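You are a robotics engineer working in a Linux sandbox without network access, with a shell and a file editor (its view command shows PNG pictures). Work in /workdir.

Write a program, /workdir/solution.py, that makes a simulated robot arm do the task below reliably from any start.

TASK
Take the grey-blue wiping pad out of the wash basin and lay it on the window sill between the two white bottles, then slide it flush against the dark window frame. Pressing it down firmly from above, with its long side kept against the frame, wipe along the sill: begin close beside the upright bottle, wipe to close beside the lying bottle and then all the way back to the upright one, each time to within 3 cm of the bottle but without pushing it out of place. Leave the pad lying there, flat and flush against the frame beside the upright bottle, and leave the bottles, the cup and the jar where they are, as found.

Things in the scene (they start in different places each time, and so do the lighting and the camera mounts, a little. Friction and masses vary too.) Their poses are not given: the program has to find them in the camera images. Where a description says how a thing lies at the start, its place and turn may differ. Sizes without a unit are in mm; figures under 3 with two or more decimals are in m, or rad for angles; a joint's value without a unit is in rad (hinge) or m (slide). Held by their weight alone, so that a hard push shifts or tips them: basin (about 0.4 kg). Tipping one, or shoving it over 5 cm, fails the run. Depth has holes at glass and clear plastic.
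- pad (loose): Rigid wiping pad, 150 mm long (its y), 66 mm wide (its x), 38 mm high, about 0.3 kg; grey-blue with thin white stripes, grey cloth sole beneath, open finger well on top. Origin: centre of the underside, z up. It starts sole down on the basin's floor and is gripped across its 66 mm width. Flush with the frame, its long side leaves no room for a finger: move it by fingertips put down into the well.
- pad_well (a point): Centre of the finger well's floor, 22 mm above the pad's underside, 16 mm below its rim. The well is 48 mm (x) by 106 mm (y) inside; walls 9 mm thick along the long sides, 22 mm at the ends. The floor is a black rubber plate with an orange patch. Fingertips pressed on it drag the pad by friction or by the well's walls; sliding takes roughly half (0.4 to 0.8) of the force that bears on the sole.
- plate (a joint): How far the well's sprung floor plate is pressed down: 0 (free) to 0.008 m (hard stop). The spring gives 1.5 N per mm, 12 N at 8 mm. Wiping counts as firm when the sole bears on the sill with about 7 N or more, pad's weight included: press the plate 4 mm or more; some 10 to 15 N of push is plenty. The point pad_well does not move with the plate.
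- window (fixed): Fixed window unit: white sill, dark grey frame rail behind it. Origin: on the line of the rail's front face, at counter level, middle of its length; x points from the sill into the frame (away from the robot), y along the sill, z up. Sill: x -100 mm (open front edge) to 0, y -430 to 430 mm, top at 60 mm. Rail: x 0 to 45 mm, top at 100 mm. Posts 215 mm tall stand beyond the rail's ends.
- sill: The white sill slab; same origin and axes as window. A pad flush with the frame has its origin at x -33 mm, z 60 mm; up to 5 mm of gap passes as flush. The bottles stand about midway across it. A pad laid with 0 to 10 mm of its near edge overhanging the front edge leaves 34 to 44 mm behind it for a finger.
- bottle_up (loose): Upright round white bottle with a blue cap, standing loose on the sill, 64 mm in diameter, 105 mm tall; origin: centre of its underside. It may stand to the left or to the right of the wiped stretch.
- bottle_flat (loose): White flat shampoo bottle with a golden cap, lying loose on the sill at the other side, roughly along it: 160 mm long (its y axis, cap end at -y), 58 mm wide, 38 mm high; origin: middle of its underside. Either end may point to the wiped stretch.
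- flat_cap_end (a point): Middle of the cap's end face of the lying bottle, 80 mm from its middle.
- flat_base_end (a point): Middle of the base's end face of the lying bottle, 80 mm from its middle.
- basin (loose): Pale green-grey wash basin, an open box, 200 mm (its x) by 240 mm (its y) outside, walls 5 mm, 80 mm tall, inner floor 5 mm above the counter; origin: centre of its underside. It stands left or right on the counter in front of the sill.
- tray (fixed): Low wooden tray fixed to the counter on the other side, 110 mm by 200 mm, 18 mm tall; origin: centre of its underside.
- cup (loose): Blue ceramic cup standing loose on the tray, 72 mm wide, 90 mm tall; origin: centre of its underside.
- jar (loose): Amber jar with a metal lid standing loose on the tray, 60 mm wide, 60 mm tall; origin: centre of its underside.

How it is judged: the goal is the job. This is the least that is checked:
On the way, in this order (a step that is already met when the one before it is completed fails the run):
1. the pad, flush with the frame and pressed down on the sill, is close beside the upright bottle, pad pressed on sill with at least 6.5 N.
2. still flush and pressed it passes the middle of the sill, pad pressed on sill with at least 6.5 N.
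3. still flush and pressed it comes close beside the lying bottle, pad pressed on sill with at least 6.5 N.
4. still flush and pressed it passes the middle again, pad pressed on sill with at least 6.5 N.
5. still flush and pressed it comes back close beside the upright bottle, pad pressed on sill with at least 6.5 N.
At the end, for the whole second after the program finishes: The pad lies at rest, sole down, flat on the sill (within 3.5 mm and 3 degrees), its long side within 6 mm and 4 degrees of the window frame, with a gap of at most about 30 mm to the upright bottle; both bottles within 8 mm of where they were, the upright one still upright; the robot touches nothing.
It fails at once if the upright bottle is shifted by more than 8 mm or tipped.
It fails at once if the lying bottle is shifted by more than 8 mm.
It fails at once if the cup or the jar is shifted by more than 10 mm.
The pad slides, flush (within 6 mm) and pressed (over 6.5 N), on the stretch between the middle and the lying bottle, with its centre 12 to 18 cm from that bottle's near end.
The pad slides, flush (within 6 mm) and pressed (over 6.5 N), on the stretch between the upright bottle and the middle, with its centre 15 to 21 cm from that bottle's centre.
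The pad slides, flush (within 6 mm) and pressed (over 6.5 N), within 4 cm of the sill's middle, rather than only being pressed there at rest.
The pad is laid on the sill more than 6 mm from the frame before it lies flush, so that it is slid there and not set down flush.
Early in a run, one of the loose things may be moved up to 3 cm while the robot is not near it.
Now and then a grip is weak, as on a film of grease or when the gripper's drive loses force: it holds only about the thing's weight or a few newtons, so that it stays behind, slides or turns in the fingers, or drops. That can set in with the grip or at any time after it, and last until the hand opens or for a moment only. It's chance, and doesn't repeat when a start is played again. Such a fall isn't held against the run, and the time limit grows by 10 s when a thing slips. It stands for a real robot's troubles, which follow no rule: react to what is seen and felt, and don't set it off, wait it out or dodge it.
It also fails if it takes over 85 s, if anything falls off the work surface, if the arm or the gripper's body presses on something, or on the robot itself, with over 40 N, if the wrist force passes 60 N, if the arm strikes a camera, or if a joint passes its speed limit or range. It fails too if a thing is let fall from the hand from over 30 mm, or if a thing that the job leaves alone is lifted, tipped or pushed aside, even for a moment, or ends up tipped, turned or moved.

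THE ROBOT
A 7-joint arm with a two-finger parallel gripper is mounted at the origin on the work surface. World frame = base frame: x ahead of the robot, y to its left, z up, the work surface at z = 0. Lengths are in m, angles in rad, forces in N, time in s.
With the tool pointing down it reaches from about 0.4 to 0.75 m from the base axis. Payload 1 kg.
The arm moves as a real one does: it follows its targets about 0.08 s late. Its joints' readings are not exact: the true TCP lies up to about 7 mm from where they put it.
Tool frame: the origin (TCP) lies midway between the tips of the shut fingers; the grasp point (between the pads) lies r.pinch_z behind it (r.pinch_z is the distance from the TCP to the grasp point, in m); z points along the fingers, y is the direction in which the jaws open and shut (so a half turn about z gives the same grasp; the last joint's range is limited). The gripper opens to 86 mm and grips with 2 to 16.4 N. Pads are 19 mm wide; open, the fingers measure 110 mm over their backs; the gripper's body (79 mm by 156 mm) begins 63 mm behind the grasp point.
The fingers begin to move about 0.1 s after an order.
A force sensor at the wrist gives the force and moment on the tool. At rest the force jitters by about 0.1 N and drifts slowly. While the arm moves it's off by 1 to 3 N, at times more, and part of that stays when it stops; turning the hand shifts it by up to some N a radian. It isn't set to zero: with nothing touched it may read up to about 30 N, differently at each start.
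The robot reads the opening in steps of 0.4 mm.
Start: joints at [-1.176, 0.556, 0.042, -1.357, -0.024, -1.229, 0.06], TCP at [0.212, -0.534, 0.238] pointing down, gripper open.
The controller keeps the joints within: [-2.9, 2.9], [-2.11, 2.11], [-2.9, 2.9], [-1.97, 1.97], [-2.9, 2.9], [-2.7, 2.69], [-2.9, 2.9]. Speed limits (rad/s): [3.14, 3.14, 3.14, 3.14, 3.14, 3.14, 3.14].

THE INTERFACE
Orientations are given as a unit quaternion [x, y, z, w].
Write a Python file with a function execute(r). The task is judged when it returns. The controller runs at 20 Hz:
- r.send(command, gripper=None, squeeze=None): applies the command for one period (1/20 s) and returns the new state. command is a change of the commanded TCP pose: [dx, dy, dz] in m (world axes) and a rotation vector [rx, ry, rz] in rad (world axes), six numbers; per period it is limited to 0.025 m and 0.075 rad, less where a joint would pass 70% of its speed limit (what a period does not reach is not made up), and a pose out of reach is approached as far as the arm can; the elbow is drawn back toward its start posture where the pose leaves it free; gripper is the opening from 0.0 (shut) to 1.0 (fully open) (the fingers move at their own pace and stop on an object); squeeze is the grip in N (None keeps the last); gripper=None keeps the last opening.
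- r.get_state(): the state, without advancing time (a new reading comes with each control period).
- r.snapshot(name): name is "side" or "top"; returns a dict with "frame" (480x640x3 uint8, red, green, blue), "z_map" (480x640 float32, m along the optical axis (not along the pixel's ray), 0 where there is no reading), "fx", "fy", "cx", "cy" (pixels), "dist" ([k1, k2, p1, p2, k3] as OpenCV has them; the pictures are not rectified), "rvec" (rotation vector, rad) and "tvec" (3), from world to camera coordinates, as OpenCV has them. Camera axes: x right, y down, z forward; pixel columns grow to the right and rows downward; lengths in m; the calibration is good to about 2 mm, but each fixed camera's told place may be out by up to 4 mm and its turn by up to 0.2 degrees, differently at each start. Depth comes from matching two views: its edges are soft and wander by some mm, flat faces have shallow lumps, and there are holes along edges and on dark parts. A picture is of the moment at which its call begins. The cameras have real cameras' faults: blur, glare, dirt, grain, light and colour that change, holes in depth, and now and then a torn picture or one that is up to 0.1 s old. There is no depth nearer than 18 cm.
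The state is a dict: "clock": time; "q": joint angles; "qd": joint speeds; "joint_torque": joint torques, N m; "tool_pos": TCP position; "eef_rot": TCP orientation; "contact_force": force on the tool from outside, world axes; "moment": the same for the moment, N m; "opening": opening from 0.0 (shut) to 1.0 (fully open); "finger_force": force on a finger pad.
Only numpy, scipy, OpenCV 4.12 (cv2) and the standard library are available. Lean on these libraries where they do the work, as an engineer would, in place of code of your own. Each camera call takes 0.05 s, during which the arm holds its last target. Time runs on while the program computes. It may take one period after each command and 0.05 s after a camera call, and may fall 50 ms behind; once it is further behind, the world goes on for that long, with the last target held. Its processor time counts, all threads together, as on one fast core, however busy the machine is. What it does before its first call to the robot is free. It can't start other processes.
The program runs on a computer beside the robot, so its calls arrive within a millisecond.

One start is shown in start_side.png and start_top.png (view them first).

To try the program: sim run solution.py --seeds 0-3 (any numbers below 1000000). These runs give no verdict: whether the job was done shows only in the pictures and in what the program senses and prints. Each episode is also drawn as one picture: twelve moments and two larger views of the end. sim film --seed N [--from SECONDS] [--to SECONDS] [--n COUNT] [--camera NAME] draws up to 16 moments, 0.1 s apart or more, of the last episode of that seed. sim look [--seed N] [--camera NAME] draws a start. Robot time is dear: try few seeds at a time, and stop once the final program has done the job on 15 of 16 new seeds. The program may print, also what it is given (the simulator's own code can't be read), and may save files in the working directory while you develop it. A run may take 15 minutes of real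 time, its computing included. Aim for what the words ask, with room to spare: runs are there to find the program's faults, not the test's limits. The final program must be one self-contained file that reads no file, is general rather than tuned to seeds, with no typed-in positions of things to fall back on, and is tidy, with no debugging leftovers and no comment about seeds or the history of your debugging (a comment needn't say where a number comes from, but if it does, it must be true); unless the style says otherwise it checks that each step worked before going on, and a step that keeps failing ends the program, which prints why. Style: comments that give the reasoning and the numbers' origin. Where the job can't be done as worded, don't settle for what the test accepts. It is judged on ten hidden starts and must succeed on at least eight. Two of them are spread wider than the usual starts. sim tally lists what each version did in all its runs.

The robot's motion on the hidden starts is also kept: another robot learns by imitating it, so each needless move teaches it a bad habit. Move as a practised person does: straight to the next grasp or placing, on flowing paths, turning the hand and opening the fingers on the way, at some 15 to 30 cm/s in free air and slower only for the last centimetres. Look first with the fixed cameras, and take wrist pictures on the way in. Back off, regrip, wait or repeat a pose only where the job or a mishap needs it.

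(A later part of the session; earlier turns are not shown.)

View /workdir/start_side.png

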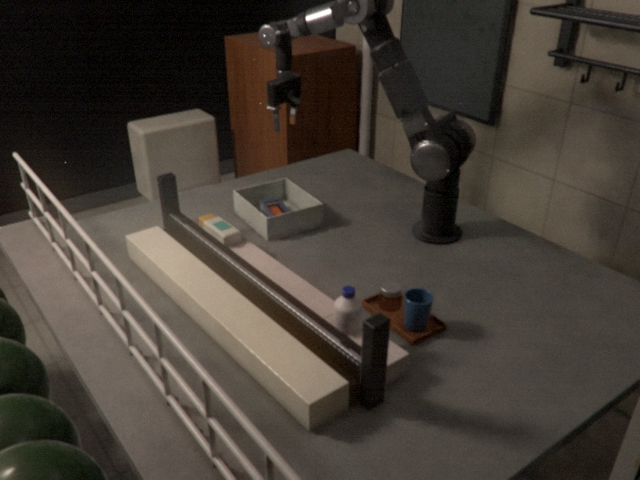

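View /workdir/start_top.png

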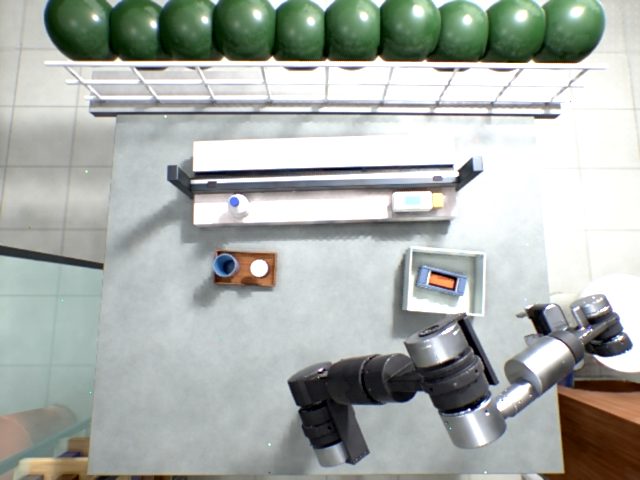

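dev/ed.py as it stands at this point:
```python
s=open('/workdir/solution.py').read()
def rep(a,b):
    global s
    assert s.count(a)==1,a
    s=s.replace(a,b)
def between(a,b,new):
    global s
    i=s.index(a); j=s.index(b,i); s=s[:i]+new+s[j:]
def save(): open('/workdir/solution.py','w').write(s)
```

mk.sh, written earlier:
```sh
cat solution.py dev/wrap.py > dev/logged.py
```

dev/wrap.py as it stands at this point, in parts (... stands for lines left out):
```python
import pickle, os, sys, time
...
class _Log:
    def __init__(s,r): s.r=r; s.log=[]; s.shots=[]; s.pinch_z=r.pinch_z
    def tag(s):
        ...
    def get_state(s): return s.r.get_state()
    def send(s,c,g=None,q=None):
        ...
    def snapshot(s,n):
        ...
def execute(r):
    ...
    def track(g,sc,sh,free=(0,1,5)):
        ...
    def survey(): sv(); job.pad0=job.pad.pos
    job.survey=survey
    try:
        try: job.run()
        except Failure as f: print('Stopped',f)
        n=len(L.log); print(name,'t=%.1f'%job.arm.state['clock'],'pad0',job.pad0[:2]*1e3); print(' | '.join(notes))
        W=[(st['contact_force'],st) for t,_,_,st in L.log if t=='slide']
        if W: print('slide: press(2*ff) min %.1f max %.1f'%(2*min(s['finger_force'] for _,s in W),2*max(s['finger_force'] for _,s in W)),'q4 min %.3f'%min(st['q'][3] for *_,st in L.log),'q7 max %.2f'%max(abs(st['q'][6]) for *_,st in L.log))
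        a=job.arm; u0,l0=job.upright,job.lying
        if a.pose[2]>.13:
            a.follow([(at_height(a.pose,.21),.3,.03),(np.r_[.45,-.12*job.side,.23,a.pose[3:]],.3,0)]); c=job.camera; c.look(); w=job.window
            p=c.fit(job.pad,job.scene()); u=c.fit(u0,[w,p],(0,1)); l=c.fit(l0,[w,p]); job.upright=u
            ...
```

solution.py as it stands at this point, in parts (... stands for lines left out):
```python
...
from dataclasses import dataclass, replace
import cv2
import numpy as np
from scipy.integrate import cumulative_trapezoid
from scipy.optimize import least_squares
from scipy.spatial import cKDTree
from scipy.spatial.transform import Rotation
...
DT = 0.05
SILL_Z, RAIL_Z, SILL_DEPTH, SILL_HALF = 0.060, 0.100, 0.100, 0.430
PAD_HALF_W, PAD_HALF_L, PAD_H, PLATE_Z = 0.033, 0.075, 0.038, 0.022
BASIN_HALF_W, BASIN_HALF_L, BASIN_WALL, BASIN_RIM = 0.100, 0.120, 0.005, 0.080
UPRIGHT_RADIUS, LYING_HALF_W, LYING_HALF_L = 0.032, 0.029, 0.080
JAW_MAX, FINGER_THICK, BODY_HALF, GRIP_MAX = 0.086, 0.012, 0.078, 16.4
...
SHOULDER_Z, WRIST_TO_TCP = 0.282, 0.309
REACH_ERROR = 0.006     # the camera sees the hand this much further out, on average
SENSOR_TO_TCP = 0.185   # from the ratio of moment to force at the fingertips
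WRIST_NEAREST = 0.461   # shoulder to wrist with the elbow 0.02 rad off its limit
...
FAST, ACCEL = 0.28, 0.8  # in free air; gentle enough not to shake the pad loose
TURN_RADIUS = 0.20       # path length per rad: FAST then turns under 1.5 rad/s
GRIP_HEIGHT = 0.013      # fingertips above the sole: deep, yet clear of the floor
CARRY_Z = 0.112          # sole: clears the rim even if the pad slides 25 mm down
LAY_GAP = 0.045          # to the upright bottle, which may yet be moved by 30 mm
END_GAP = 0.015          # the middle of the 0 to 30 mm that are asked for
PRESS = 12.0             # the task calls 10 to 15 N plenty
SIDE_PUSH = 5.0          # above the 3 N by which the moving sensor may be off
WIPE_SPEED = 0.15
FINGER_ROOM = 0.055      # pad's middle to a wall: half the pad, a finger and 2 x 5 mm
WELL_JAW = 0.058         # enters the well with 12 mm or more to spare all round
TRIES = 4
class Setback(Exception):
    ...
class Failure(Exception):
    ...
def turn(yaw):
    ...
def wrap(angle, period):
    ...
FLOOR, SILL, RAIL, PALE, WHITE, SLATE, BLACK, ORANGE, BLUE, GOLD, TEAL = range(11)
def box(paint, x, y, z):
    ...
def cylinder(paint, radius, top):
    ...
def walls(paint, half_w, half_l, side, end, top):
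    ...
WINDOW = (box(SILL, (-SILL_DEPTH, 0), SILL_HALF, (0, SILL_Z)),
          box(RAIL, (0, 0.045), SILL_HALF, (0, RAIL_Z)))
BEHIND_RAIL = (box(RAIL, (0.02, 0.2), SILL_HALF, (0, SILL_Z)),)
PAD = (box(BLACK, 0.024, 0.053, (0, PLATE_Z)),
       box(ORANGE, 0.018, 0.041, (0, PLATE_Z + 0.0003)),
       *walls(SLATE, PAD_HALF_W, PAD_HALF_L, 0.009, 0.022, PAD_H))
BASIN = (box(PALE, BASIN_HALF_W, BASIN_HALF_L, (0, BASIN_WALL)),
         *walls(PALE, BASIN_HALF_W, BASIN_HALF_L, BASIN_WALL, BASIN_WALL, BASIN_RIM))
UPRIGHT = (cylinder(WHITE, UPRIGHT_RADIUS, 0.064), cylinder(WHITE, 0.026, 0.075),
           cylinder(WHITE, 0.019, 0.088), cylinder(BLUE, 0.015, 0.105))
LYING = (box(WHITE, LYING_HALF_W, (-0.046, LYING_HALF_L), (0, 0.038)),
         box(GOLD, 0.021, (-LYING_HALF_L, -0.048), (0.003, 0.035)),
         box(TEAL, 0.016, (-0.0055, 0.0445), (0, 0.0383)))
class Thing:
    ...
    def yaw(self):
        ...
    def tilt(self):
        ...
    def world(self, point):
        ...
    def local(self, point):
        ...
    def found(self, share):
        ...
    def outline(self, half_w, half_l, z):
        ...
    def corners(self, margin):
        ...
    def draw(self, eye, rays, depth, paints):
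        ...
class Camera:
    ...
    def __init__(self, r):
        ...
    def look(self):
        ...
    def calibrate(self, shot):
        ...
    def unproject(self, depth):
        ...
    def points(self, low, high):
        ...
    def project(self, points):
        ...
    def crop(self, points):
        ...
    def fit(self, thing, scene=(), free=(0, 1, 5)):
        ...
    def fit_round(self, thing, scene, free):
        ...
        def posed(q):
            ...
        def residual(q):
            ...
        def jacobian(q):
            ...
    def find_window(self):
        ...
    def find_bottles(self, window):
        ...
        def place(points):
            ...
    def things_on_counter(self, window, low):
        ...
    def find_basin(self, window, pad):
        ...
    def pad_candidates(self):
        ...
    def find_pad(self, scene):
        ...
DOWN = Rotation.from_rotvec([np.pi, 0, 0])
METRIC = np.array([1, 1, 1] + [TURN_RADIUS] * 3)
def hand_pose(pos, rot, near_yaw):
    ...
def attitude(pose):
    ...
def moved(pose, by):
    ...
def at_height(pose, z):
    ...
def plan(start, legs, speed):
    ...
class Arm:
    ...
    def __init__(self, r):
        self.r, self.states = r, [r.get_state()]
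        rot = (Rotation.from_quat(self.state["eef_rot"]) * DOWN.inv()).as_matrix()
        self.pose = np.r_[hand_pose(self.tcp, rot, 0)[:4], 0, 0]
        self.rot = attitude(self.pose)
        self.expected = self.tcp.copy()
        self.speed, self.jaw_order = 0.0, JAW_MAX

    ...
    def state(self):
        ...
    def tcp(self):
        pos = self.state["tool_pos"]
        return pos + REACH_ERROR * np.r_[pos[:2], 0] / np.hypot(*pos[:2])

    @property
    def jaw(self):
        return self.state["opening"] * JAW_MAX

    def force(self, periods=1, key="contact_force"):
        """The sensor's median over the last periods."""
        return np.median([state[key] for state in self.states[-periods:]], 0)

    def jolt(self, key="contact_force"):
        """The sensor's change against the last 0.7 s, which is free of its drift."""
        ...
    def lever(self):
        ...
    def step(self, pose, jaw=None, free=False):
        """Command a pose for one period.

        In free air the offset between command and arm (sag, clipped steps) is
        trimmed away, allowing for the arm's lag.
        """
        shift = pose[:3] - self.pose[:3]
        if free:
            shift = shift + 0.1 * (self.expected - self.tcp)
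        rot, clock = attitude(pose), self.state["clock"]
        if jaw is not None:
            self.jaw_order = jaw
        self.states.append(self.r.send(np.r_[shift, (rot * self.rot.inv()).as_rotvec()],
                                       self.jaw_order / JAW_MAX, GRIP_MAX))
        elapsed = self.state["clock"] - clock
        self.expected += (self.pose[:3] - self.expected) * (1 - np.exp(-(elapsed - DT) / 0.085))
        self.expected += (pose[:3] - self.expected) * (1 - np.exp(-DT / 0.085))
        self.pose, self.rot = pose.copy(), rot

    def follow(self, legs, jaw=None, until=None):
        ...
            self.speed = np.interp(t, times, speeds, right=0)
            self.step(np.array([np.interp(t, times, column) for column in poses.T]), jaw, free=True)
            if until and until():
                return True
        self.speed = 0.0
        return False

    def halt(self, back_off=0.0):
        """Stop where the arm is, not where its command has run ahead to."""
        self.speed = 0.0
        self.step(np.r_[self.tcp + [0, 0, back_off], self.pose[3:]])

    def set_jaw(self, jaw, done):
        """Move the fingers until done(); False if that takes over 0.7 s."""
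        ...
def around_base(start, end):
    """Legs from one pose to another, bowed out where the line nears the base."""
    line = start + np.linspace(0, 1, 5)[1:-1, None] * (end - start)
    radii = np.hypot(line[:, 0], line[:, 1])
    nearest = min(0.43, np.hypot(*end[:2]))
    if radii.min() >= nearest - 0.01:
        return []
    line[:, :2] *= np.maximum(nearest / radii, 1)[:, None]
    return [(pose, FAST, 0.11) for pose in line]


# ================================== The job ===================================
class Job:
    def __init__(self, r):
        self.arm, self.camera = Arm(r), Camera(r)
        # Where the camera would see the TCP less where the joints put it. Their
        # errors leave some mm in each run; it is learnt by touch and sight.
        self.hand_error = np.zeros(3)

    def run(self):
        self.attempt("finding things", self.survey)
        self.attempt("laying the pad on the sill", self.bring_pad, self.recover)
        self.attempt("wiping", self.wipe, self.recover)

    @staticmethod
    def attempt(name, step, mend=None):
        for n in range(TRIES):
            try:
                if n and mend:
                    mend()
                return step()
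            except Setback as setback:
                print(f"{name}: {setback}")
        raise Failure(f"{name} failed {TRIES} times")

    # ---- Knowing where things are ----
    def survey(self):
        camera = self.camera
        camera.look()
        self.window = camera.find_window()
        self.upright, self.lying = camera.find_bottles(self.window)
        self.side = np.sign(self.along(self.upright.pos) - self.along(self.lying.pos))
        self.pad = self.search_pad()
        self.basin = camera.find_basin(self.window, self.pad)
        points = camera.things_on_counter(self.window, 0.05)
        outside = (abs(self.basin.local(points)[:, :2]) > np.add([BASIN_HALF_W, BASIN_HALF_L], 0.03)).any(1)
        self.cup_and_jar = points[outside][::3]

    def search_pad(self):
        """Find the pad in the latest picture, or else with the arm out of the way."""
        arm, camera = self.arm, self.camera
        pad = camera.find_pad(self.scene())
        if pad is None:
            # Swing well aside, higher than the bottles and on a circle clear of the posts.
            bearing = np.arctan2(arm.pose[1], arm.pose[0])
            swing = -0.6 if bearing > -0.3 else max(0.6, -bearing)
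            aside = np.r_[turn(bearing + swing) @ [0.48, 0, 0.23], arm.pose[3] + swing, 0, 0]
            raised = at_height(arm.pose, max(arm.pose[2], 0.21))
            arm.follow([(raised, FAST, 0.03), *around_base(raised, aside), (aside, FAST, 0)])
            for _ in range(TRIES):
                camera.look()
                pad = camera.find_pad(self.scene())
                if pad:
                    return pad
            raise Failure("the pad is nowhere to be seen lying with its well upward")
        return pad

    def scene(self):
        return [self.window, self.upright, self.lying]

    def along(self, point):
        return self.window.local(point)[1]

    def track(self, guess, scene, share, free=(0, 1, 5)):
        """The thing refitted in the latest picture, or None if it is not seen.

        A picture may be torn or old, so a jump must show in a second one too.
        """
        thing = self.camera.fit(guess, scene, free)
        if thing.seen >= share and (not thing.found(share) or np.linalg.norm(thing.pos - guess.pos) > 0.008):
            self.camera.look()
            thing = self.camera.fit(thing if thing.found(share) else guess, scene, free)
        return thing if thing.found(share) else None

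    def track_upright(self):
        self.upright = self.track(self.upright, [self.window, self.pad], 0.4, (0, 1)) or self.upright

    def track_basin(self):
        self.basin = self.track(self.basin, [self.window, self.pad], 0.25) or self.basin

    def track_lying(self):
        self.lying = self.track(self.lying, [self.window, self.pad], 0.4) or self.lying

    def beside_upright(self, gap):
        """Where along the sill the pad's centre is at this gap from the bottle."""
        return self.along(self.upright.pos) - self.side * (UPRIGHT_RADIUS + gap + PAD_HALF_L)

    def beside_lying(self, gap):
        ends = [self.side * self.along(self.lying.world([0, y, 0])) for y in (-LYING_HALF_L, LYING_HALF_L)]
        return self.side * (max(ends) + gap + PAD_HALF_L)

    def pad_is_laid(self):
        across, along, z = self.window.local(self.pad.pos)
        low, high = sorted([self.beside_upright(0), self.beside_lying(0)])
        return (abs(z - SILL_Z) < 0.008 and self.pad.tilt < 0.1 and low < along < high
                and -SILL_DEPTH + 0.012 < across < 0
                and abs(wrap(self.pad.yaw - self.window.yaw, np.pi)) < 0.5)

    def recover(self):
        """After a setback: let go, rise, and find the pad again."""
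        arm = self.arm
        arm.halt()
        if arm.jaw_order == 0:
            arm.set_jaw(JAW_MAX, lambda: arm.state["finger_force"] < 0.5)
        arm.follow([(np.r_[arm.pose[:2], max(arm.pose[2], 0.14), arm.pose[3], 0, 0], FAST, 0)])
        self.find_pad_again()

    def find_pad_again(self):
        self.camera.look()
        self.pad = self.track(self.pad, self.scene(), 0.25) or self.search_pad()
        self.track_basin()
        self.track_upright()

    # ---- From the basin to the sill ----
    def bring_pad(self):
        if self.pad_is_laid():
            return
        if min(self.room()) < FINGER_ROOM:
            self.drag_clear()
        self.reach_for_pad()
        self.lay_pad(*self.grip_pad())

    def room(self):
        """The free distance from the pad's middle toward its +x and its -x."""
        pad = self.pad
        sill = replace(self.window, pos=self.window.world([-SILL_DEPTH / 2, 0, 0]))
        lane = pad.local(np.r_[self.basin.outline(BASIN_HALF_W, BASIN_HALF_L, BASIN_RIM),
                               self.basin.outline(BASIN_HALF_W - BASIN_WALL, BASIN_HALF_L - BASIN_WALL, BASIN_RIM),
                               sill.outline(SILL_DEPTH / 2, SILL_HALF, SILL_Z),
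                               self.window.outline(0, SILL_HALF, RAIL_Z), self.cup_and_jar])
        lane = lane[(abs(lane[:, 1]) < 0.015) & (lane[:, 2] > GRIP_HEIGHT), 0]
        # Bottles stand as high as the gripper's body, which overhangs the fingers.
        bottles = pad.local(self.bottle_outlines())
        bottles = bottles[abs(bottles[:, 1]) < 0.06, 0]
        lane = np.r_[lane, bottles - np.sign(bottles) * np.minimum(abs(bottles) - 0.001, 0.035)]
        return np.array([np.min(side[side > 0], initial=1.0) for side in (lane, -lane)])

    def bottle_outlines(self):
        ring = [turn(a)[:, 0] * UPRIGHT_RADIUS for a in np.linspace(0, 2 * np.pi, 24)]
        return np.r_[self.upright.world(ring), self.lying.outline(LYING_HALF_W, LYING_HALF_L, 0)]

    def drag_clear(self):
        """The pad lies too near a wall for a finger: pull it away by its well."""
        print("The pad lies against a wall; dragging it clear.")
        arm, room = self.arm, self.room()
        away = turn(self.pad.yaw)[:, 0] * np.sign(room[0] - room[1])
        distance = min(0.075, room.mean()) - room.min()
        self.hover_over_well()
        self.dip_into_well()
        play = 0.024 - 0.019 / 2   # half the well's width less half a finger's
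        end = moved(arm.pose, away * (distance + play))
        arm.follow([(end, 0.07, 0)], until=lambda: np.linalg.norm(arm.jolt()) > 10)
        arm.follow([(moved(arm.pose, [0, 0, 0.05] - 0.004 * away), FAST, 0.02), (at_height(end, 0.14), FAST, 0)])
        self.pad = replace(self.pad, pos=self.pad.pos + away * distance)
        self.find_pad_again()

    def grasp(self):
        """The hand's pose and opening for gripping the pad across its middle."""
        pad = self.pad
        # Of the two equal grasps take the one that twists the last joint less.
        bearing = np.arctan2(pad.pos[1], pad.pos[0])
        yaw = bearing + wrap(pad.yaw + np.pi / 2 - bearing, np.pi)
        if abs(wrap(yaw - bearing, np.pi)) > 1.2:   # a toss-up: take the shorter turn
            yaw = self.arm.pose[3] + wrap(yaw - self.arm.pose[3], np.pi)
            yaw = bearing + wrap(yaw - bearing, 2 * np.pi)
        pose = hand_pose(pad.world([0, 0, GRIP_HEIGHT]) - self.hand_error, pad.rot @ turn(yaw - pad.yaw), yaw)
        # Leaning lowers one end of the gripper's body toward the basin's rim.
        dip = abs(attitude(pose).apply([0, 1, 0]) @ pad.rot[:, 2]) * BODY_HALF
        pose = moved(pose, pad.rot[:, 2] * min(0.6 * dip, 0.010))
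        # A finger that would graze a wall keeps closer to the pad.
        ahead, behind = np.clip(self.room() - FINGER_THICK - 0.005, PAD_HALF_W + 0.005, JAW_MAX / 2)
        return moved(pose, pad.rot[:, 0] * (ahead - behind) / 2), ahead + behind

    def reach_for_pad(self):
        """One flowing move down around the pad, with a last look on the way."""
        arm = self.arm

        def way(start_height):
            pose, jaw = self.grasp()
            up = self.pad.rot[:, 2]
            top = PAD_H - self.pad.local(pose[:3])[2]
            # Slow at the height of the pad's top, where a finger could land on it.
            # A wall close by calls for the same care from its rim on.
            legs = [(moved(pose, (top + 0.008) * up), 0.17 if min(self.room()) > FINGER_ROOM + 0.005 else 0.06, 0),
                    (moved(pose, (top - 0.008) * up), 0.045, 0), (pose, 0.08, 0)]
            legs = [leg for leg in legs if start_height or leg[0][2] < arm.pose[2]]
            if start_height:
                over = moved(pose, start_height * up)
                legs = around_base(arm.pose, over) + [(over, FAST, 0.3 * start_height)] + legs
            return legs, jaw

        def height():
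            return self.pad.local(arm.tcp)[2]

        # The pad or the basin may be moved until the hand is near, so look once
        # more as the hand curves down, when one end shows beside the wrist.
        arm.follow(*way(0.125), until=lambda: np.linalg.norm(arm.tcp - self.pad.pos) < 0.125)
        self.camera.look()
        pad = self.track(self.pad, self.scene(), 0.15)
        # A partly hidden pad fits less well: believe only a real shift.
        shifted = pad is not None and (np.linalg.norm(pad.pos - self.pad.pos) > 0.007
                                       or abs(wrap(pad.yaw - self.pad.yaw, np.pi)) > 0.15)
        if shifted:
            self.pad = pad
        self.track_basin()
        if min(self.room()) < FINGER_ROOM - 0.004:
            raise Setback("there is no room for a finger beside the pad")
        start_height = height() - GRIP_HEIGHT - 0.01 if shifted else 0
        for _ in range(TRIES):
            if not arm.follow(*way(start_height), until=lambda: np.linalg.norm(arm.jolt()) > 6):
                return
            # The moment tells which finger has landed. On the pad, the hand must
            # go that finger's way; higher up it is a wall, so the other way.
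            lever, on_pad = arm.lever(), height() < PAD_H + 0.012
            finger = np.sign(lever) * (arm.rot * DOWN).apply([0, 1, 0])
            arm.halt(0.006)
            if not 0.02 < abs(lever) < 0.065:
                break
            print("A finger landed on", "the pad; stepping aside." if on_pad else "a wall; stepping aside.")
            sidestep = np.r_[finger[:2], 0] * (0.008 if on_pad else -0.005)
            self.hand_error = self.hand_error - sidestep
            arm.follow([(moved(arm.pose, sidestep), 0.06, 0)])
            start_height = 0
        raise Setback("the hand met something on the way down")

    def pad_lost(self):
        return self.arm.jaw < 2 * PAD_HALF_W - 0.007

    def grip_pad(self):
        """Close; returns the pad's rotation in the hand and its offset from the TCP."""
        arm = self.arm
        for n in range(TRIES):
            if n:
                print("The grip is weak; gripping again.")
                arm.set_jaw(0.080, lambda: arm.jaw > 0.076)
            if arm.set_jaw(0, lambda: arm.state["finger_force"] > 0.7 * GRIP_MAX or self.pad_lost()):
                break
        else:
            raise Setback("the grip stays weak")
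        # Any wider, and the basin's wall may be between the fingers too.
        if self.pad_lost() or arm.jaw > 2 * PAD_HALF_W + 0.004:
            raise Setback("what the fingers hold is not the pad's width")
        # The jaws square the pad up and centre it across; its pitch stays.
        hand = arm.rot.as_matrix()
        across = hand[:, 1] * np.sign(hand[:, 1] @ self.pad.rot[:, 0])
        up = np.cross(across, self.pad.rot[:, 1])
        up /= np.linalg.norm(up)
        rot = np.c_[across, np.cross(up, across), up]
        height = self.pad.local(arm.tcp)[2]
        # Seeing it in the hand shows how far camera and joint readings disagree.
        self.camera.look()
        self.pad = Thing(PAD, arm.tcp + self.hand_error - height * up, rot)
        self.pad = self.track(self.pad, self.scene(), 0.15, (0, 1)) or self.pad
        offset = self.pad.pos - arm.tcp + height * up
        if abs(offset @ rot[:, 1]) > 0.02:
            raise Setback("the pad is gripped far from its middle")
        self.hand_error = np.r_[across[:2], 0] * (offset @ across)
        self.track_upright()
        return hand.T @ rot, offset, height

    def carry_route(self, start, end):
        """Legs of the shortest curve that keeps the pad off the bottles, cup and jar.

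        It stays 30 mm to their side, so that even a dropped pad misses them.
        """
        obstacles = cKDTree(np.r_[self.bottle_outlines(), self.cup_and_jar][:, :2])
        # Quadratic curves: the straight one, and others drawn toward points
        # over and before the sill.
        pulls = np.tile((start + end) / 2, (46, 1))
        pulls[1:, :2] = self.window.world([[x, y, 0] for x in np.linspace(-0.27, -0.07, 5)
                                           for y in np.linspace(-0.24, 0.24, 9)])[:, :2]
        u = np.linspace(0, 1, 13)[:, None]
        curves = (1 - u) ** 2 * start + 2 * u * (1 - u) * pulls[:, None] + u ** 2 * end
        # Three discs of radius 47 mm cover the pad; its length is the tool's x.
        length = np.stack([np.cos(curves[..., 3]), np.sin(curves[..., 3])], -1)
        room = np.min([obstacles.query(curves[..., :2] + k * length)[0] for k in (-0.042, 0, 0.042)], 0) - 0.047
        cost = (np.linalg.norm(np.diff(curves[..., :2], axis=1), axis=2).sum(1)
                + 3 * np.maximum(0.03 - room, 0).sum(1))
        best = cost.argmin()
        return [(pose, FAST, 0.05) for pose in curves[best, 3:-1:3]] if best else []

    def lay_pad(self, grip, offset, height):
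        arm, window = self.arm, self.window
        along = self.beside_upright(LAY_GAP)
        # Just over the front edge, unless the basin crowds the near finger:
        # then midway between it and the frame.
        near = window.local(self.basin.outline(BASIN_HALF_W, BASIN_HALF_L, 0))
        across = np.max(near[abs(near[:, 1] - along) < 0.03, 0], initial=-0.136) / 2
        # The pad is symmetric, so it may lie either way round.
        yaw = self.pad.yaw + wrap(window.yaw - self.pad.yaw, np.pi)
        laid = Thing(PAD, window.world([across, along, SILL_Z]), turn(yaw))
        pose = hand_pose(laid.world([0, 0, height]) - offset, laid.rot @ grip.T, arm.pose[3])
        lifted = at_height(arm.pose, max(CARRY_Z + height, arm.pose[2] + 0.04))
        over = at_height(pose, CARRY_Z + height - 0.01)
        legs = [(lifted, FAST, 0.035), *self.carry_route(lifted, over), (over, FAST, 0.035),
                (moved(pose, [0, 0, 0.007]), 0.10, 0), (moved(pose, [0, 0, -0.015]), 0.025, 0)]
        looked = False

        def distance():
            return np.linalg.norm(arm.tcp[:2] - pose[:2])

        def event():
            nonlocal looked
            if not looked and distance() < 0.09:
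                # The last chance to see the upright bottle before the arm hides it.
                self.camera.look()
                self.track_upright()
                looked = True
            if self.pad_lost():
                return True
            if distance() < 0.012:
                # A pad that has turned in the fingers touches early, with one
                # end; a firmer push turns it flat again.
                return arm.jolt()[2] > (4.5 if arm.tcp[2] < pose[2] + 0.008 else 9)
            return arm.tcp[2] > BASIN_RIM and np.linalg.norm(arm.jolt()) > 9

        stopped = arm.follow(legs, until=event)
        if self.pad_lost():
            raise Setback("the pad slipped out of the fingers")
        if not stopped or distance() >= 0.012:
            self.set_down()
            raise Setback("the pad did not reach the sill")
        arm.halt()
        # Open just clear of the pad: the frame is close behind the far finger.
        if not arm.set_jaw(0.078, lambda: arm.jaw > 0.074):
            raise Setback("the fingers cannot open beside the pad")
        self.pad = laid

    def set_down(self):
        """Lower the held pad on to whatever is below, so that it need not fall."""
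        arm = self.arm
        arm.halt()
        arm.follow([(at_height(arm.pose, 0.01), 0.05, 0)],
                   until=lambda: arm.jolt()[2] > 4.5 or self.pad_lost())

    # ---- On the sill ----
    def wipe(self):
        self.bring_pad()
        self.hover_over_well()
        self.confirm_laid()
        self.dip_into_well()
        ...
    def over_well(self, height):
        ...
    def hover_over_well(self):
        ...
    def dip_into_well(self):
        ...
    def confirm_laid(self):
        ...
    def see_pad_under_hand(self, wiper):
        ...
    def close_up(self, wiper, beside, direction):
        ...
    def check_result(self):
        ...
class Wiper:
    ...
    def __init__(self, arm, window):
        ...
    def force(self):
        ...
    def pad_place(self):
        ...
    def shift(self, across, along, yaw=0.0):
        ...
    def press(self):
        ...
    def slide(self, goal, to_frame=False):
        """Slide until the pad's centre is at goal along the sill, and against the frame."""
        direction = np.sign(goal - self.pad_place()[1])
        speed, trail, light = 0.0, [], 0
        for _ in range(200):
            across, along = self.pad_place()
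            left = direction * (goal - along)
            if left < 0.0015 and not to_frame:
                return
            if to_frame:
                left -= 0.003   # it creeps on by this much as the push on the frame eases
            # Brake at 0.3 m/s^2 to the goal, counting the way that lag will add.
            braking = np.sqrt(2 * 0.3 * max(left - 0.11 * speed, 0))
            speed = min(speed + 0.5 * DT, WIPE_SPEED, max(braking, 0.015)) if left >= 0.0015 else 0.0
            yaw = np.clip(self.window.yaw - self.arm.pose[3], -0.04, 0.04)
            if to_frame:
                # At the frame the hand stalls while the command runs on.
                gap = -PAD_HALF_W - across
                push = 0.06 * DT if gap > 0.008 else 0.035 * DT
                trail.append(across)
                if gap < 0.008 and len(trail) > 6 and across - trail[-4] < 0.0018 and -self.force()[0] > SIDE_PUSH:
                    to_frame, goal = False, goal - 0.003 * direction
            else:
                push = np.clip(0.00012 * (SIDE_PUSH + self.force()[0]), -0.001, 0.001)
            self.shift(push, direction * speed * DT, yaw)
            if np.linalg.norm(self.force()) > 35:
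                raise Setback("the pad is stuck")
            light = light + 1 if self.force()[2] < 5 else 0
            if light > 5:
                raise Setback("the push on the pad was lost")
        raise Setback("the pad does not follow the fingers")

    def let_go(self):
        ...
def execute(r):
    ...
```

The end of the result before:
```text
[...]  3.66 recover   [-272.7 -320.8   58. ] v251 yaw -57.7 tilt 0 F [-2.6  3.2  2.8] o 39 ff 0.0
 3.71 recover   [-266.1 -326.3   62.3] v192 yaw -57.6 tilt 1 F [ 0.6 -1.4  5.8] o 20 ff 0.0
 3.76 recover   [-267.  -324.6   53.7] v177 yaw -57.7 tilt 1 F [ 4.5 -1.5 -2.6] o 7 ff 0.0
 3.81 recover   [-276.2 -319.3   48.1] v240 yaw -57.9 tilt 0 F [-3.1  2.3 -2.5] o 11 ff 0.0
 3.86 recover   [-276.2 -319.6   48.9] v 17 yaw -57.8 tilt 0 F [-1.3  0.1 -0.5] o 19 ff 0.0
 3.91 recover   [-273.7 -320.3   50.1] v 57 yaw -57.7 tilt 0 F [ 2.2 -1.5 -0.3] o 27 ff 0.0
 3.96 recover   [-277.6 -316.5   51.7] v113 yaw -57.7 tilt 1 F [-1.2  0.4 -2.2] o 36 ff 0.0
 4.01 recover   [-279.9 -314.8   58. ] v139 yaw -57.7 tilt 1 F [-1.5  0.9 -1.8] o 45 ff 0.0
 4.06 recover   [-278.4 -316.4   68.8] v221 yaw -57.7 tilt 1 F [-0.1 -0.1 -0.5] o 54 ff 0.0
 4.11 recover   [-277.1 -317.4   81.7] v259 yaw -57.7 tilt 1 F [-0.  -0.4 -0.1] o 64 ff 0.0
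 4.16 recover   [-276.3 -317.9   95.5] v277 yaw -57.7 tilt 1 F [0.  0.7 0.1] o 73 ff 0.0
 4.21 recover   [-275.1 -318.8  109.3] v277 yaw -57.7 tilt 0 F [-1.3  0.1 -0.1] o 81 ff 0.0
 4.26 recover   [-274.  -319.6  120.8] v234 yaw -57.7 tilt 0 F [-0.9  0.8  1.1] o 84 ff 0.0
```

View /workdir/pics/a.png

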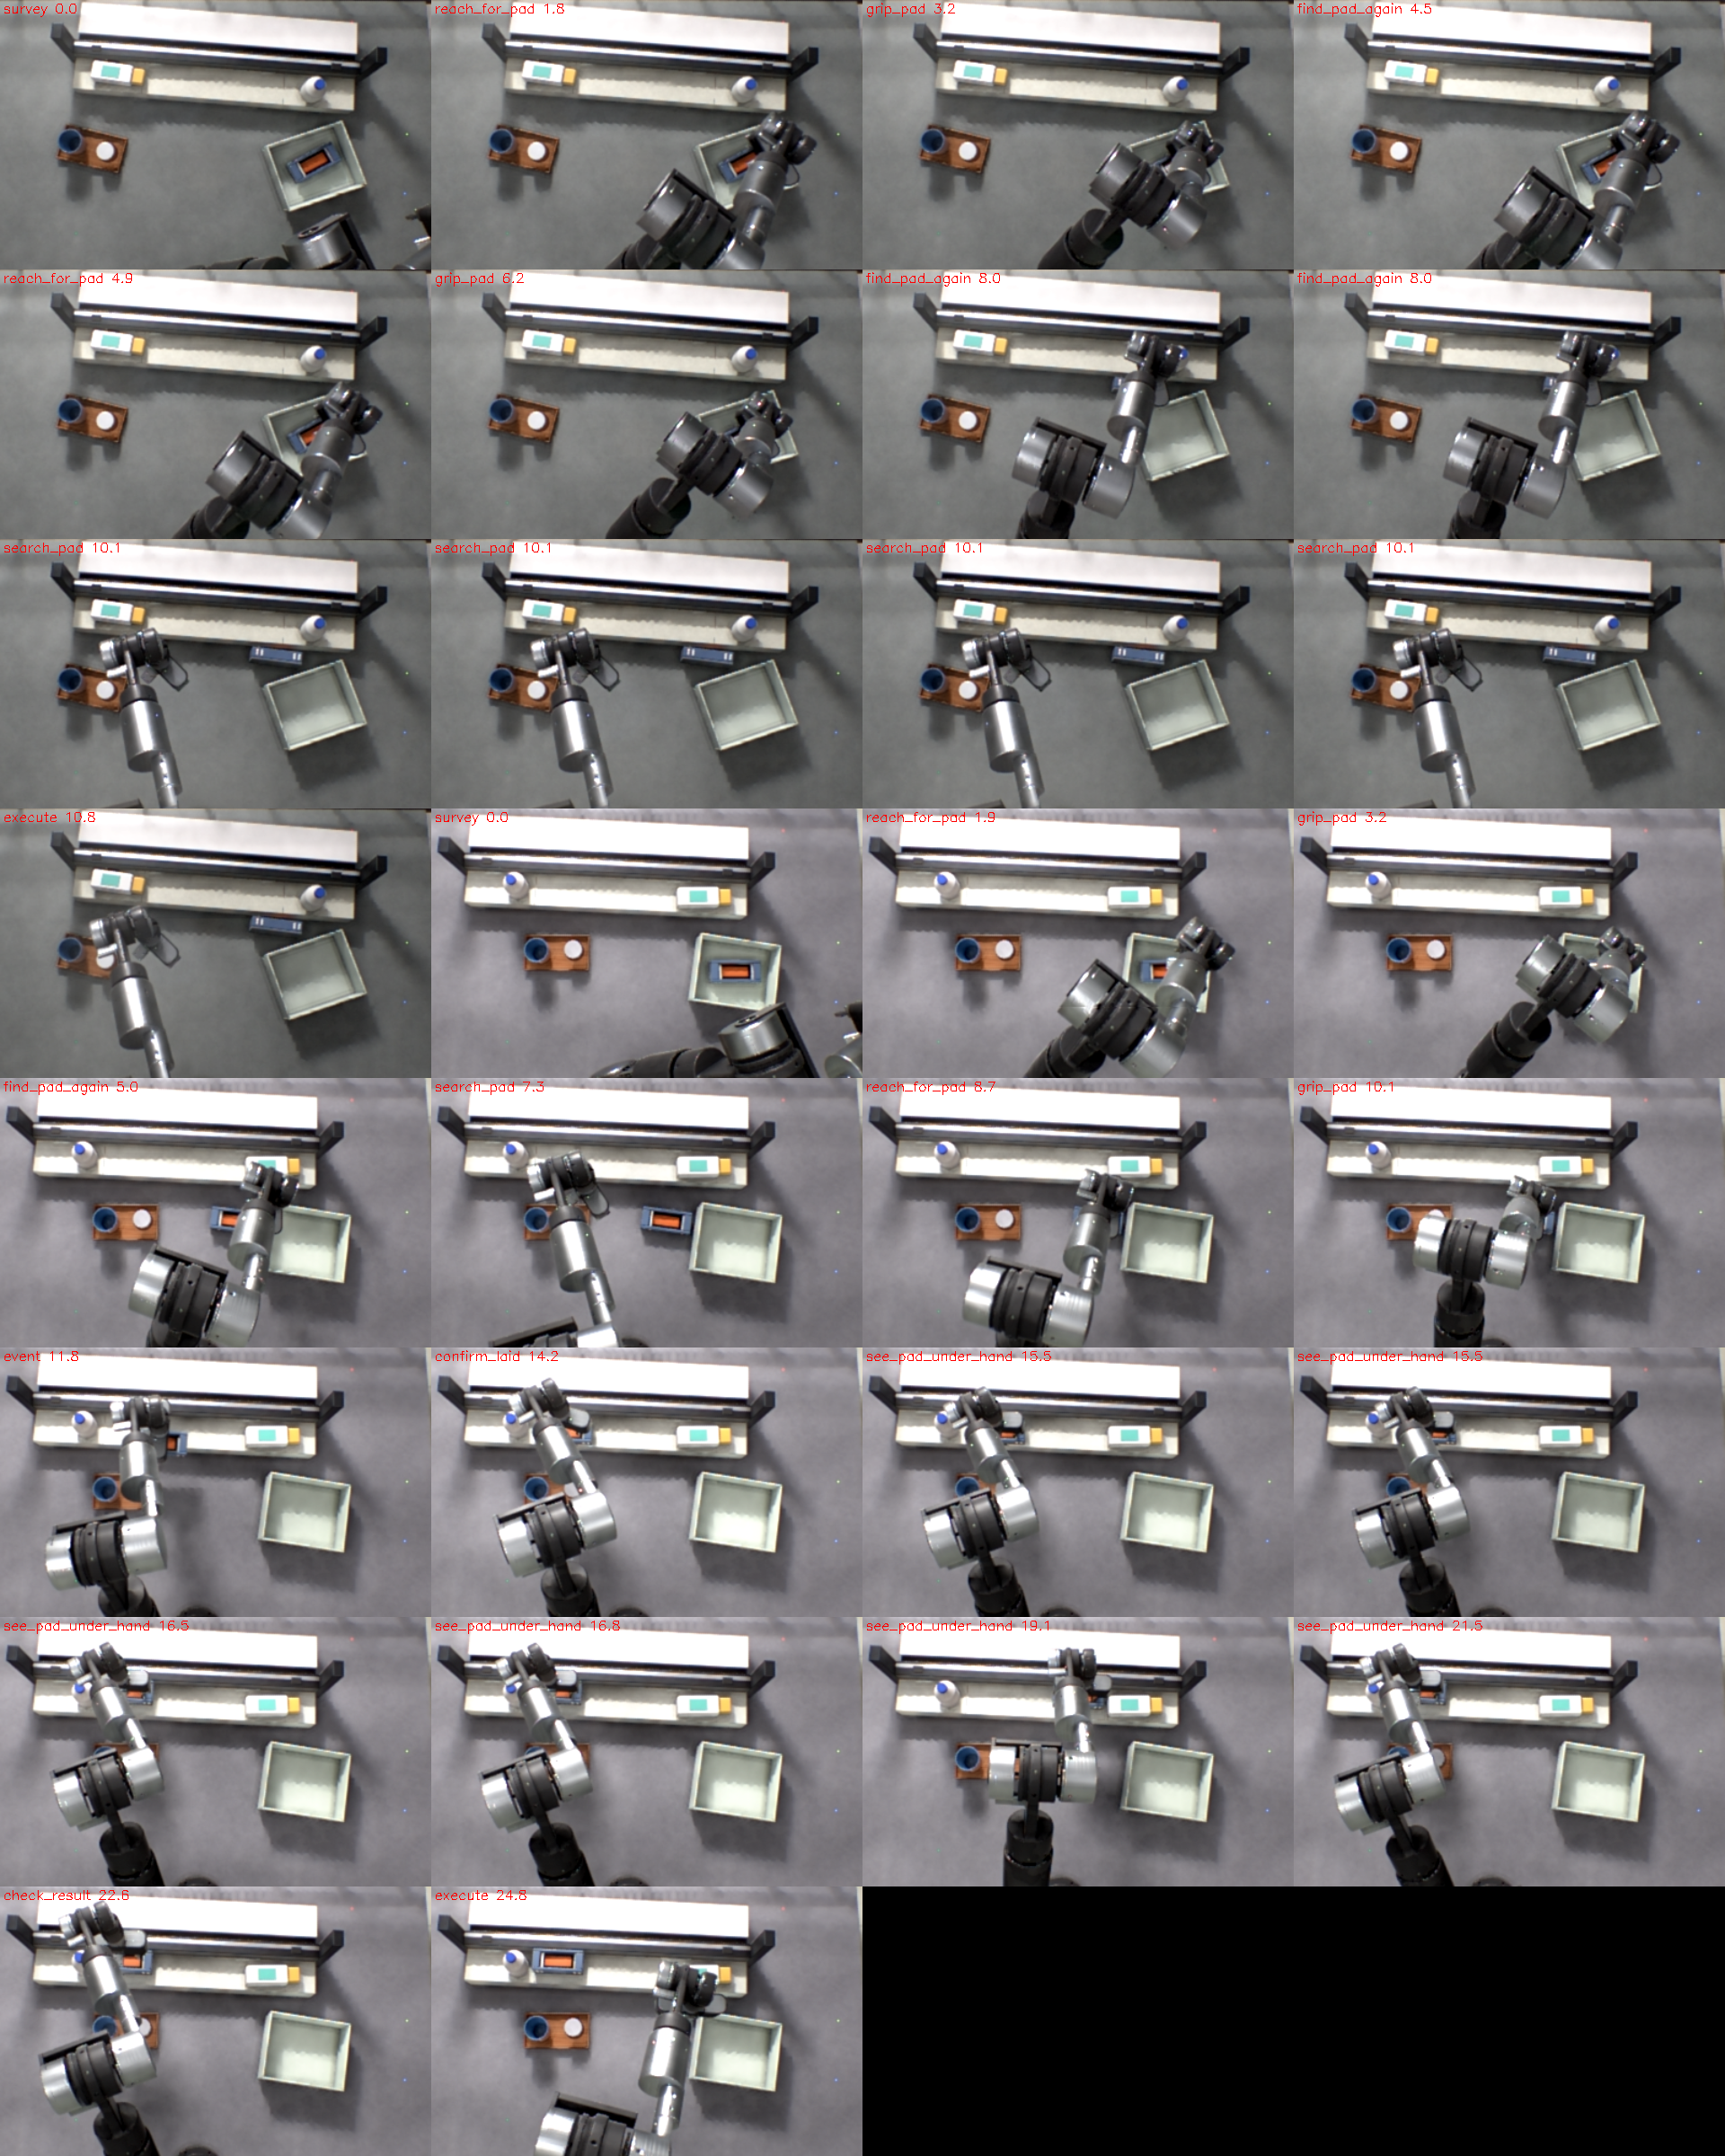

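```bash
cd /workdir/dev; python3 - <<'E'
from ed import *
rep('''        self.speed, self.jaw_order = 0.0, JAW_MAX
''','''        self.speed, self.stride, self.jaw_order = 0.0, np.zeros(6), JAW_MAX
''')
rep("self.pose, self.rot = pose.copy(), rot","self.pose, self.rot, self.stride = pose.copy(), rot, pose - self.pose")
rep('''    def halt(self, back_off=0.0):
        """Stop where the arm is,''','''    def brake(self):
        """Come smoothly to rest in free air."""
        stride = self.stride
        for share in np.arange(self.speed - 0.06, 0, -0.06) / max(self.speed, 1e-6):
            self.step(self.pose + share * stride, free=True)
        self.speed = 0.0

    def halt(self, back_off=0.0):
        """On a touch: stop where the arm is,''')
rep('''        arm.halt()
        if arm.jaw_order == 0:''','''        if arm.speed:
            arm.halt()
        if arm.jaw_order == 0:''')
rep('''        looked = False
''','''        start, looked = arm.pose, False
''')
rep('''        def event():
''','''        def weak_at_start():
            # Once past the wall, going on is the shortest way to put it down.
            return (arm.state["finger_force"] < 0.6 * GRIP_MAX
                    and np.linalg.norm(arm.pose[:2] - start[:2]) < 0.01)

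        def event():
''')
rep('''            if self.pad_lost():
                return True''','''            if self.pad_lost() or weak_at_start():
                return True''')
rep('''            raise Setback("the pad slipped out of the fingers")
        if not stopped or distance() >= 0.012:
            self.set_down()
''','''            arm.brake()
            raise Setback("the pad slipped out of the fingers")
        if weak_at_start():
            arm.brake()
            self.set_down(at_height(start, start[2] + 0.002))
            raise Setback("the grip weakened while lifting")
        if not stopped or distance() >= 0.012:
            arm.halt()
            self.set_down(at_height(arm.pose, height))
''')
between("    def set_down","    # ---- On the sill",'''    def set_down(self, lowest):
        """Lower the held pad until it meets what is below, so that it need not fall."""
        arm = self.arm
        arm.follow([(lowest, 0.08, 0)], until=lambda: arm.jolt()[2] > 5 or self.pad_lost())

''')
rep("to_frame, goal = False, goal - 0.003 * direction","to_frame = False")
rep("# it creeps on by this much as the push on the frame eases","# it may creep on by this much as the push on the frame eases")
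rep("Once past the wall, going on","Once on its way, going on")
rep('''        # Where the camera would see the TCP less where the joints put it. Their
        # errors leave some mm in each run; it is learnt by touch and sight.''','''        # Where the camera would see the TCP, less where the arm puts it: some mm,
        # different in each run, and learnt by touch and sight.''')
rep("    def force(self, periods=1, key","    def force(self, periods=1, key")
save()
E
cd ..; python3 - <<'E'
s=open('dev/wrap.py').read()
s=s.replace("        if a.pose[2]>.13:\n","        if a.pose[2]>.13:\n            l=job.camera.fit(l0,[job.window])\n").replace(" l=c.fit(l0,[w,p]);","")
open('dev/wrap.py','w').write(s)
E
sh dev/mk.sh; sim run dev/logged.py --seeds 100-107
```

```text
seed 100: ran (22.87 s, 0.28 s of it while the program computed)
  peaks (forces smoothed over 0.04 s; joint_speed as a share of its limit): {'wrist_N': 26.43, 'joint_speed': 0.4}
  printed:
    Done: the pad lies -3 mm from the frame and 18 mm from the upright bottle.
    data/run_221349_32122.pkl t=19.2 pad0 [381.7 276.4]
    4.3 pad [-274.   349.2] d[-0.2  0.3] 0.37/0.94 | 4.3 basin [-261.3  348.4] d[0.1 1.4] 0.44/0.82 | 5.7 pad [-274.2  348.5] d[1.7 1.6] 0.18/1.00 | 5.7 up [ -56.8 -318.8] d[-0.4 -1.3] 0.95/0.85 | 8.1 up [ -57.2 -318.4] d[-0.4  0.4] 0.93/0.76 | 11.8 pad None | 12.8 pad [ -36.2 -202.6] d[-3.8 -5.8] 0.08/0.89 | 12.8 ly [-49.2 304.1] d[-0.5 -0.1] 0.99/0.89 | 15.5 pad [-32.  129.8] d[ 6.2 -3.4] 0.14/0.99 | 15.5 up [ -57.2 -318.4] d[0. 0.] 0.97/0.73 | 18.2 pad [ -29.9 -195.2] d[0. 0.] 0.08/0.94 | 19.2 pad [ -29.9 -193.6] d[0.1 1.6] 0.12/0.92
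    slide: press(2*ff) min 8.8 max 24.6 q4 min -1.957 q7 max 1.88
    CLEAR VIEW: frame gap -0.5 bottle gap 17.3 yaw -1.9 seen 1.00 match 0.99; up moved [0. 0.]; lying moved [0. 0.] 0.99
seed 101: ran (20.77 s, 0.27 s of it while the program computed)
  peaks (forces smoothed over 0.04 s; joint_speed as a share of its limit): {'wrist_N': 20.44, 'joint_speed': 0.4}
  printed:
    Done: the pad lies -1 mm from the frame and 14 mm from the upright bottle.
    data/run_221349_32128.pkl t=17.2 pad0 [ 390.3 -264.2]
    2.0 pad [-256.4 -336.6] d[ 0.5 -0.2] 0.28/0.96 | 2.0 basin [-253.  -334.5] d[ 1.  -0.1] 0.47/0.85 | 3.4 pad None | 3.4 up [-49.9 299.8] d[ 1.2 -0.4] 0.98/0.95 | 5.6 up [-49.9 299.8] d[ 0. -0.] 0.97/0.95 | 8.4 pad [-64.4 147.9] d[3.6 0.1] 0.18/0.98 | 8.4 up None | 9.7 pad [-65.5 146.8] d[ 2.5 -1.7] 0.17/0.94 | 10.9 pad [-31.6 177.3] d[1.3 0.9] 0.18/0.98 | 10.9 ly [ -50.1 -302.4] d[-0.2  0.5] 0.99/0.96 | 13.5 pad [ -29.6 -132.1] d[ 0.5 -0.6] 0.09/0.98 | 13.5 up [-49.8 300.6] d[0.  0.8] 0.96/0.98 | 16.1 pad [-30.2 177.5] d[0. 0.] 0.19/0.85 | 17.2 pad [-32.2 179.4] d[-2.   1.8] 0.38/0.99
    slide: press(2*ff) min 8.8 max 18.9 q4 min -1.905 q7 max 1.99
    CLEAR VIEW: frame gap 0.4 bottle gap 17.2 yaw -0.1 seen 1.00 match 1.00; up moved [-0.8 -0.1]; lying moved [-0.1 -0.2] 0.99
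seed 102: ran (19.08 s, 0.28 s of it while the program computed)
  peaks (forces smoothed over 0.04 s; joint_speed as a share of its limit): {'wrist_N': 21.4, 'joint_speed': 0.4}
  printed:
    Done: the pad lies 1 mm from the frame and 18 mm from the upright bottle.
    data/run_221349_32126.pkl t=15.5 pad0 [ 322.6 -369.1]
    1.6 pad [-357.6 -343.8] d[-1.1  0.1] 0.34/0.99 | 1.6 basin [-363.4 -352.9] d[0.1 0.1] 0.44/0.88 | 3.0 pad None | 3.0 up [ -51.8 -291.1] d[-0.2 -1.8] 0.96/0.95 | 4.7 up None | 7.5 pad [ -60.  -142.6] d[ 7.9 -3.8] 0.12/0.97 | 7.5 up [ -52.1 -290.8] d[-0.3  0.3] 0.89/0.92 | 8.9 pad None | 9.9 pad [ -32.  -169.4] d[-1.5 -1.7] 0.10/0.91 | 9.9 ly [-52.5 266.2] d[0. 0.] 0.99/0.93 | 12.2 pad [-33.8  95.2] d[0. 0.] 0.21/0.98 | 12.2 up [ -52.1 -290.8] d[0. 0.] 0.97/0.95 | 14.5 pad [ -32.4 -167.8] d[-0.5 -0.4] 0.08/1.00 | 15.5 pad [ -33.7 -166.2] d[-1.2  1.6] 0.09/0.92
    slide: press(2*ff) min 8.5 max 19.7 q4 min -1.836 q7 max 1.41
    CLEAR VIEW: frame gap -0.6 bottle gap 17.6 yaw 0.3 seen 0.99 match 0.98; up moved [1.2 0.1]; lying moved [ 0.2 -0.2] 0.99
seed 103: ran (20.38 s, 0.28 s of it while the program computed)
  peaks (forces smoothed over 0.04 s; joint_speed as a share of its limit): {'wrist_N': 23.47, 'joint_speed': 0.4}
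  printed:
    Done: the pad lies -0 mm from the frame and 21 mm from the upright bottle.
    data/run_221349_32127.pkl t=17.0 pad0 [436.5 206.9]
    3.5 pad [-248.   215.9] d[-0. -0.] 0.45/0.98 | 3.5 basin [-256.8  218.4] d[0.3 0.5] 0.37/0.70 | 4.9 pad [-246.9  216.2] d[2.9 1.5] 0.38/0.98 | 4.9 up [ -57.5 -284. ] d[-0.1  0. ] 0.99/0.93 | 6.7 up [ -56.6 -283.9] d[0.9 0.1] 0.96/0.93 | 10.6 pad None | 11.5 pad [ -32.6 -157.5] d[3.8 3.7] 0.08/0.96 | 11.5 ly [-52.  259.3] d[ 0.3 -0.6] 0.99/0.99 | 13.7 pad [-33.4  87.2] d[ 0.5 -1.7] 0.14/0.99 | 13.7 up [ -56.7 -284.1] d[-0.1 -0.2] 0.96/0.94 | 15.9 pad [ -34.4 -158.5] d[-3.1  2.7] 0.08/0.98 | 17.0 pad [ -32.8 -156.3] d[1.5 2.2] 0.09/0.97
    slide: press(2*ff) min 9.9 max 23.2 q4 min -1.948 q7 max 1.67
    CLEAR VIEW: frame gap 0.8 bottle gap 20.4 yaw 0.2 seen 1.00 match 0.99; up moved [0. 0.]; lying moved [0.  0.6] 0.99
seed 104: ran (21.43 s, 0.28 s of it while the program computed)
  peaks (forces smoothed over 0.04 s; joint_speed as a share of its limit): {'wrist_N': 24.09, 'joint_speed': 0.4}
  printed:
    Done: the pad lies -1 mm from the frame and 15 mm from the upright bottle.
    data/run_221375_2986.pkl t=17.9 pad0 [412.7 350.2]
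    4.4 pad [-287.3  298.7] d[-1.6  0. ] 0.45/0.98 | 4.4 basin [-270.3  291.8] d[-0.4  0.3] 0.59/0.85 | 5.8 pad [-289.3  298.1] d[-1.5  2.3] 0.28/0.98 | 5.8 up [-57.5 281.5] d[-0.6  0.8] 0.94/0.90 | 7.2 up None | 10.0 pad [-67.9 131. ] d[0.2 1.4] 0.27/0.97 | 10.0 up None | 11.4 pad [-66.1 130.3] d[-1.7  1.5] 0.15/0.95 | 12.4 pad [-32.1 158.7] d[-0.4 -0.9] 0.18/0.82 | 12.4 ly [ -49.2 -264.9] d[ 0.2 -0. ] 0.99/0.93 | 14.5 pad [-32.  -93.4] d[-1.2  0.1] 0.13/0.97 | 14.5 up [-56.8 281.9] d[0.7 0.3] 0.95/0.94 | 16.8 pad [-32.5 160. ] d[0.6 0.8] 0.18/0.89 | 17.9 pad [-32.5 160. ] d[0. 0.] 0.40/0.97
    slide: press(2*ff) min 8.8 max 22.9 q4 min -1.957 q7 max 1.14
    CLEAR VIEW: frame gap 0.0 bottle gap 14.7 yaw -0.3 seen 0.97 match 0.96; up moved [-0.7 -1.7]; lying moved [0.6 0.3] 0.99
seed 105: ran (18.88 s, 0.23 s of it while the program computed)
  peaks (forces smoothed over 0.04 s; joint_speed as a share of its limit): {'wrist_N': 25.1, 'joint_speed': 0.39}
  printed:
    Done: the pad lies -1 mm from the frame and 19 mm from the upright bottle.
    data/run_221378_3234.pkl t=15.9 pad0 [ 315.1 -330.1]
    1.7 pad [-276. -409.] d[-0.5 -0.4] 0.33/0.99 | 1.7 basin [-270.2 -403.3] d[-0.9 -1. ] 0.35/0.87 | 3.0 pad None | 3.0 up [ -51.9 -299.6] d[-0.7 -1.3] 0.99/1.00 | 4.6 up [ -51.9 -299.6] d[-0.  0.] 0.70/0.88 | 8.7 pad None | 9.7 pad None | 9.7 ly [-53.2 304.6] d[-0.  0.] 1.00/0.89 | 12.3 pad [-32.1 133.7] d[ 8.4 -0.5] 0.19/0.94 | 12.3 up [ -51.6 -298.1] d[0.3 1.5] 0.99/0.95 | 14.9 pad [ -32.1 -172.2] d[-2.6  2.9] 0.10/0.93 | 15.9 pad [ -31.9 -171.9] d[0.2 0.3] 0.11/0.97
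    slide: press(2*ff) min 8.8 max 20.4 q4 min -1.928 q7 max 1.43
    CLEAR VIEW: frame gap -0.3 bottle gap 18.3 yaw 0.7 seen 1.00 match 0.97; up moved [-0.2 -0.1]; lying moved [0. 0.] 0.99
seed 106: ran (22.37 s, 0.27 s of it while the program computed)
  peaks (forces smoothed over 0.04 s; joint_speed as a share of its limit): {'wrist_N': 22.6, 'joint_speed': 0.39}
  printed:
    Done: the pad lies -3 mm from the frame and 16 mm from the upright bottle.
    data/run_221378_3285.pkl t=19.3 pad0 [322.1 342. ]
    4.6 pad [-276.5  300.4] d[ 0.1 -0. ] 0.42/0.97 | 4.6 basin [-269.2  306.4] d[-0.   0.3] 0.51/0.92 | 6.0 pad [-276.2  299.5] d[2.1 1.5] 0.24/0.98 | 6.0 up [ -53.6 -296.5] d[0. 0.] 0.98/0.88 | 8.1 up [ -54.3 -297.4] d[-0.7 -0.8] 0.95/0.90 | 12.2 pad None | 13.2 pad [ -31.3 -178.7] d[-0.1 -3.8] 0.09/0.98 | 13.2 ly [-56.6 300.6] d[-0.2  0.1] 0.98/0.95 | 15.7 pad [-32.5 128.2] d[ 1.1 -1.2] 0.15/0.92 | 15.7 up [ -55.9 -296.6] d[-1.6  0.8] 0.97/0.90 | 18.3 pad [ -30.1 -173.3] d[-0.2  0. ] 0.09/0.99 | 19.3 pad [ -30.2 -173.6] d[-0.2 -0.3] 0.14/0.96
    slide: press(2*ff) min 8.0 max 20.3 q4 min -1.958 q7 max 1.77
    CLEAR VIEW: frame gap -1.4 bottle gap 16.5 yaw -0.0 seen 0.98 match 0.98; up moved [2.1 0. ]; lying moved [0.1 0. ] 0.99
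seed 107: ran (20.63 s, 0.23 s of it while the program computed)
  peaks (forces smoothed over 0.04 s; joint_speed as a share of its limit): {'wrist_N': 22.39, 'joint_speed': 0.4}
  printed:
    Done: the pad lies -1 mm from the frame and 17 mm from the upright bottle.
    data/run_221378_3322.pkl t=17.2 pad0 [ 353.5 -337.4]
    1.8 pad [-265.3 -359.9] d[0.5 0.3] 0.31/0.98 | 1.8 basin [-259.6 -367.7] d[1. 0.] 0.44/0.87 | 3.2 pad None | 3.2 up [-49.8 314.6] d[-0.4 -0.3] 0.96/0.93 | 5.6 up [-49.3 314.4] d[ 0.5 -0.2] 0.97/0.90 | 8.3 pad [-64.9 162. ] d[ 3.1 -0.4] 0.12/0.99 | 8.3 up None | 9.6 pad [-65.7 157.6] d[ 0.9 -4.5] 0.13/0.99 | 10.7 pad [-32.8 190.4] d[ 0.7 -0.9] 0.16/0.81 | 10.7 ly [ -51.3 -308.3] d[ 0.1 -0.1] 0.99/0.87 | 13.4 pad [ -31.1 -136.7] d[-0.8  0.2] 0.10/0.97 | 13.4 up [-49.6 313.2] d[-0.2 -1.2] 0.97/0.90 | 16.1 pad [-33.  190.1] d[ 0.3 -0.1] 0.16/0.85 | 17.2 pad [-31.9 189.4] d[ 1.1 -0.7] 0.37/0.95
    slide: press(2*ff) min 8.8 max 23.2 q4 min -1.902 q7 max 1.93
    CLEAR VIEW: frame gap 0.2 bottle gap 18.8 yaw 0.1 seen 0.99 match 0.95; up moved [-0.6  0.5]; lying moved [ 0.2 -0. ] 0.99
seed 100 drawn, picture: /workdir/pics/film_35_100.png
seed 101 drawn, picture: /workdir/pics/film_35_101.png
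seed 102 drawn, picture: /workdir/pics/film_35_102.png
seed 103 drawn, picture: /workdir/pics/film_35_103.png
seed 104 drawn, picture: /workdir/pics/film_35_104.png
seed 105 drawn, picture: /workdir/pics/film_35_105.png
seed 106 drawn, picture: /workdir/pics/film_35_106.png
seed 107 drawn, picture: /workdir/pics/film_35_107.png
8 run
```

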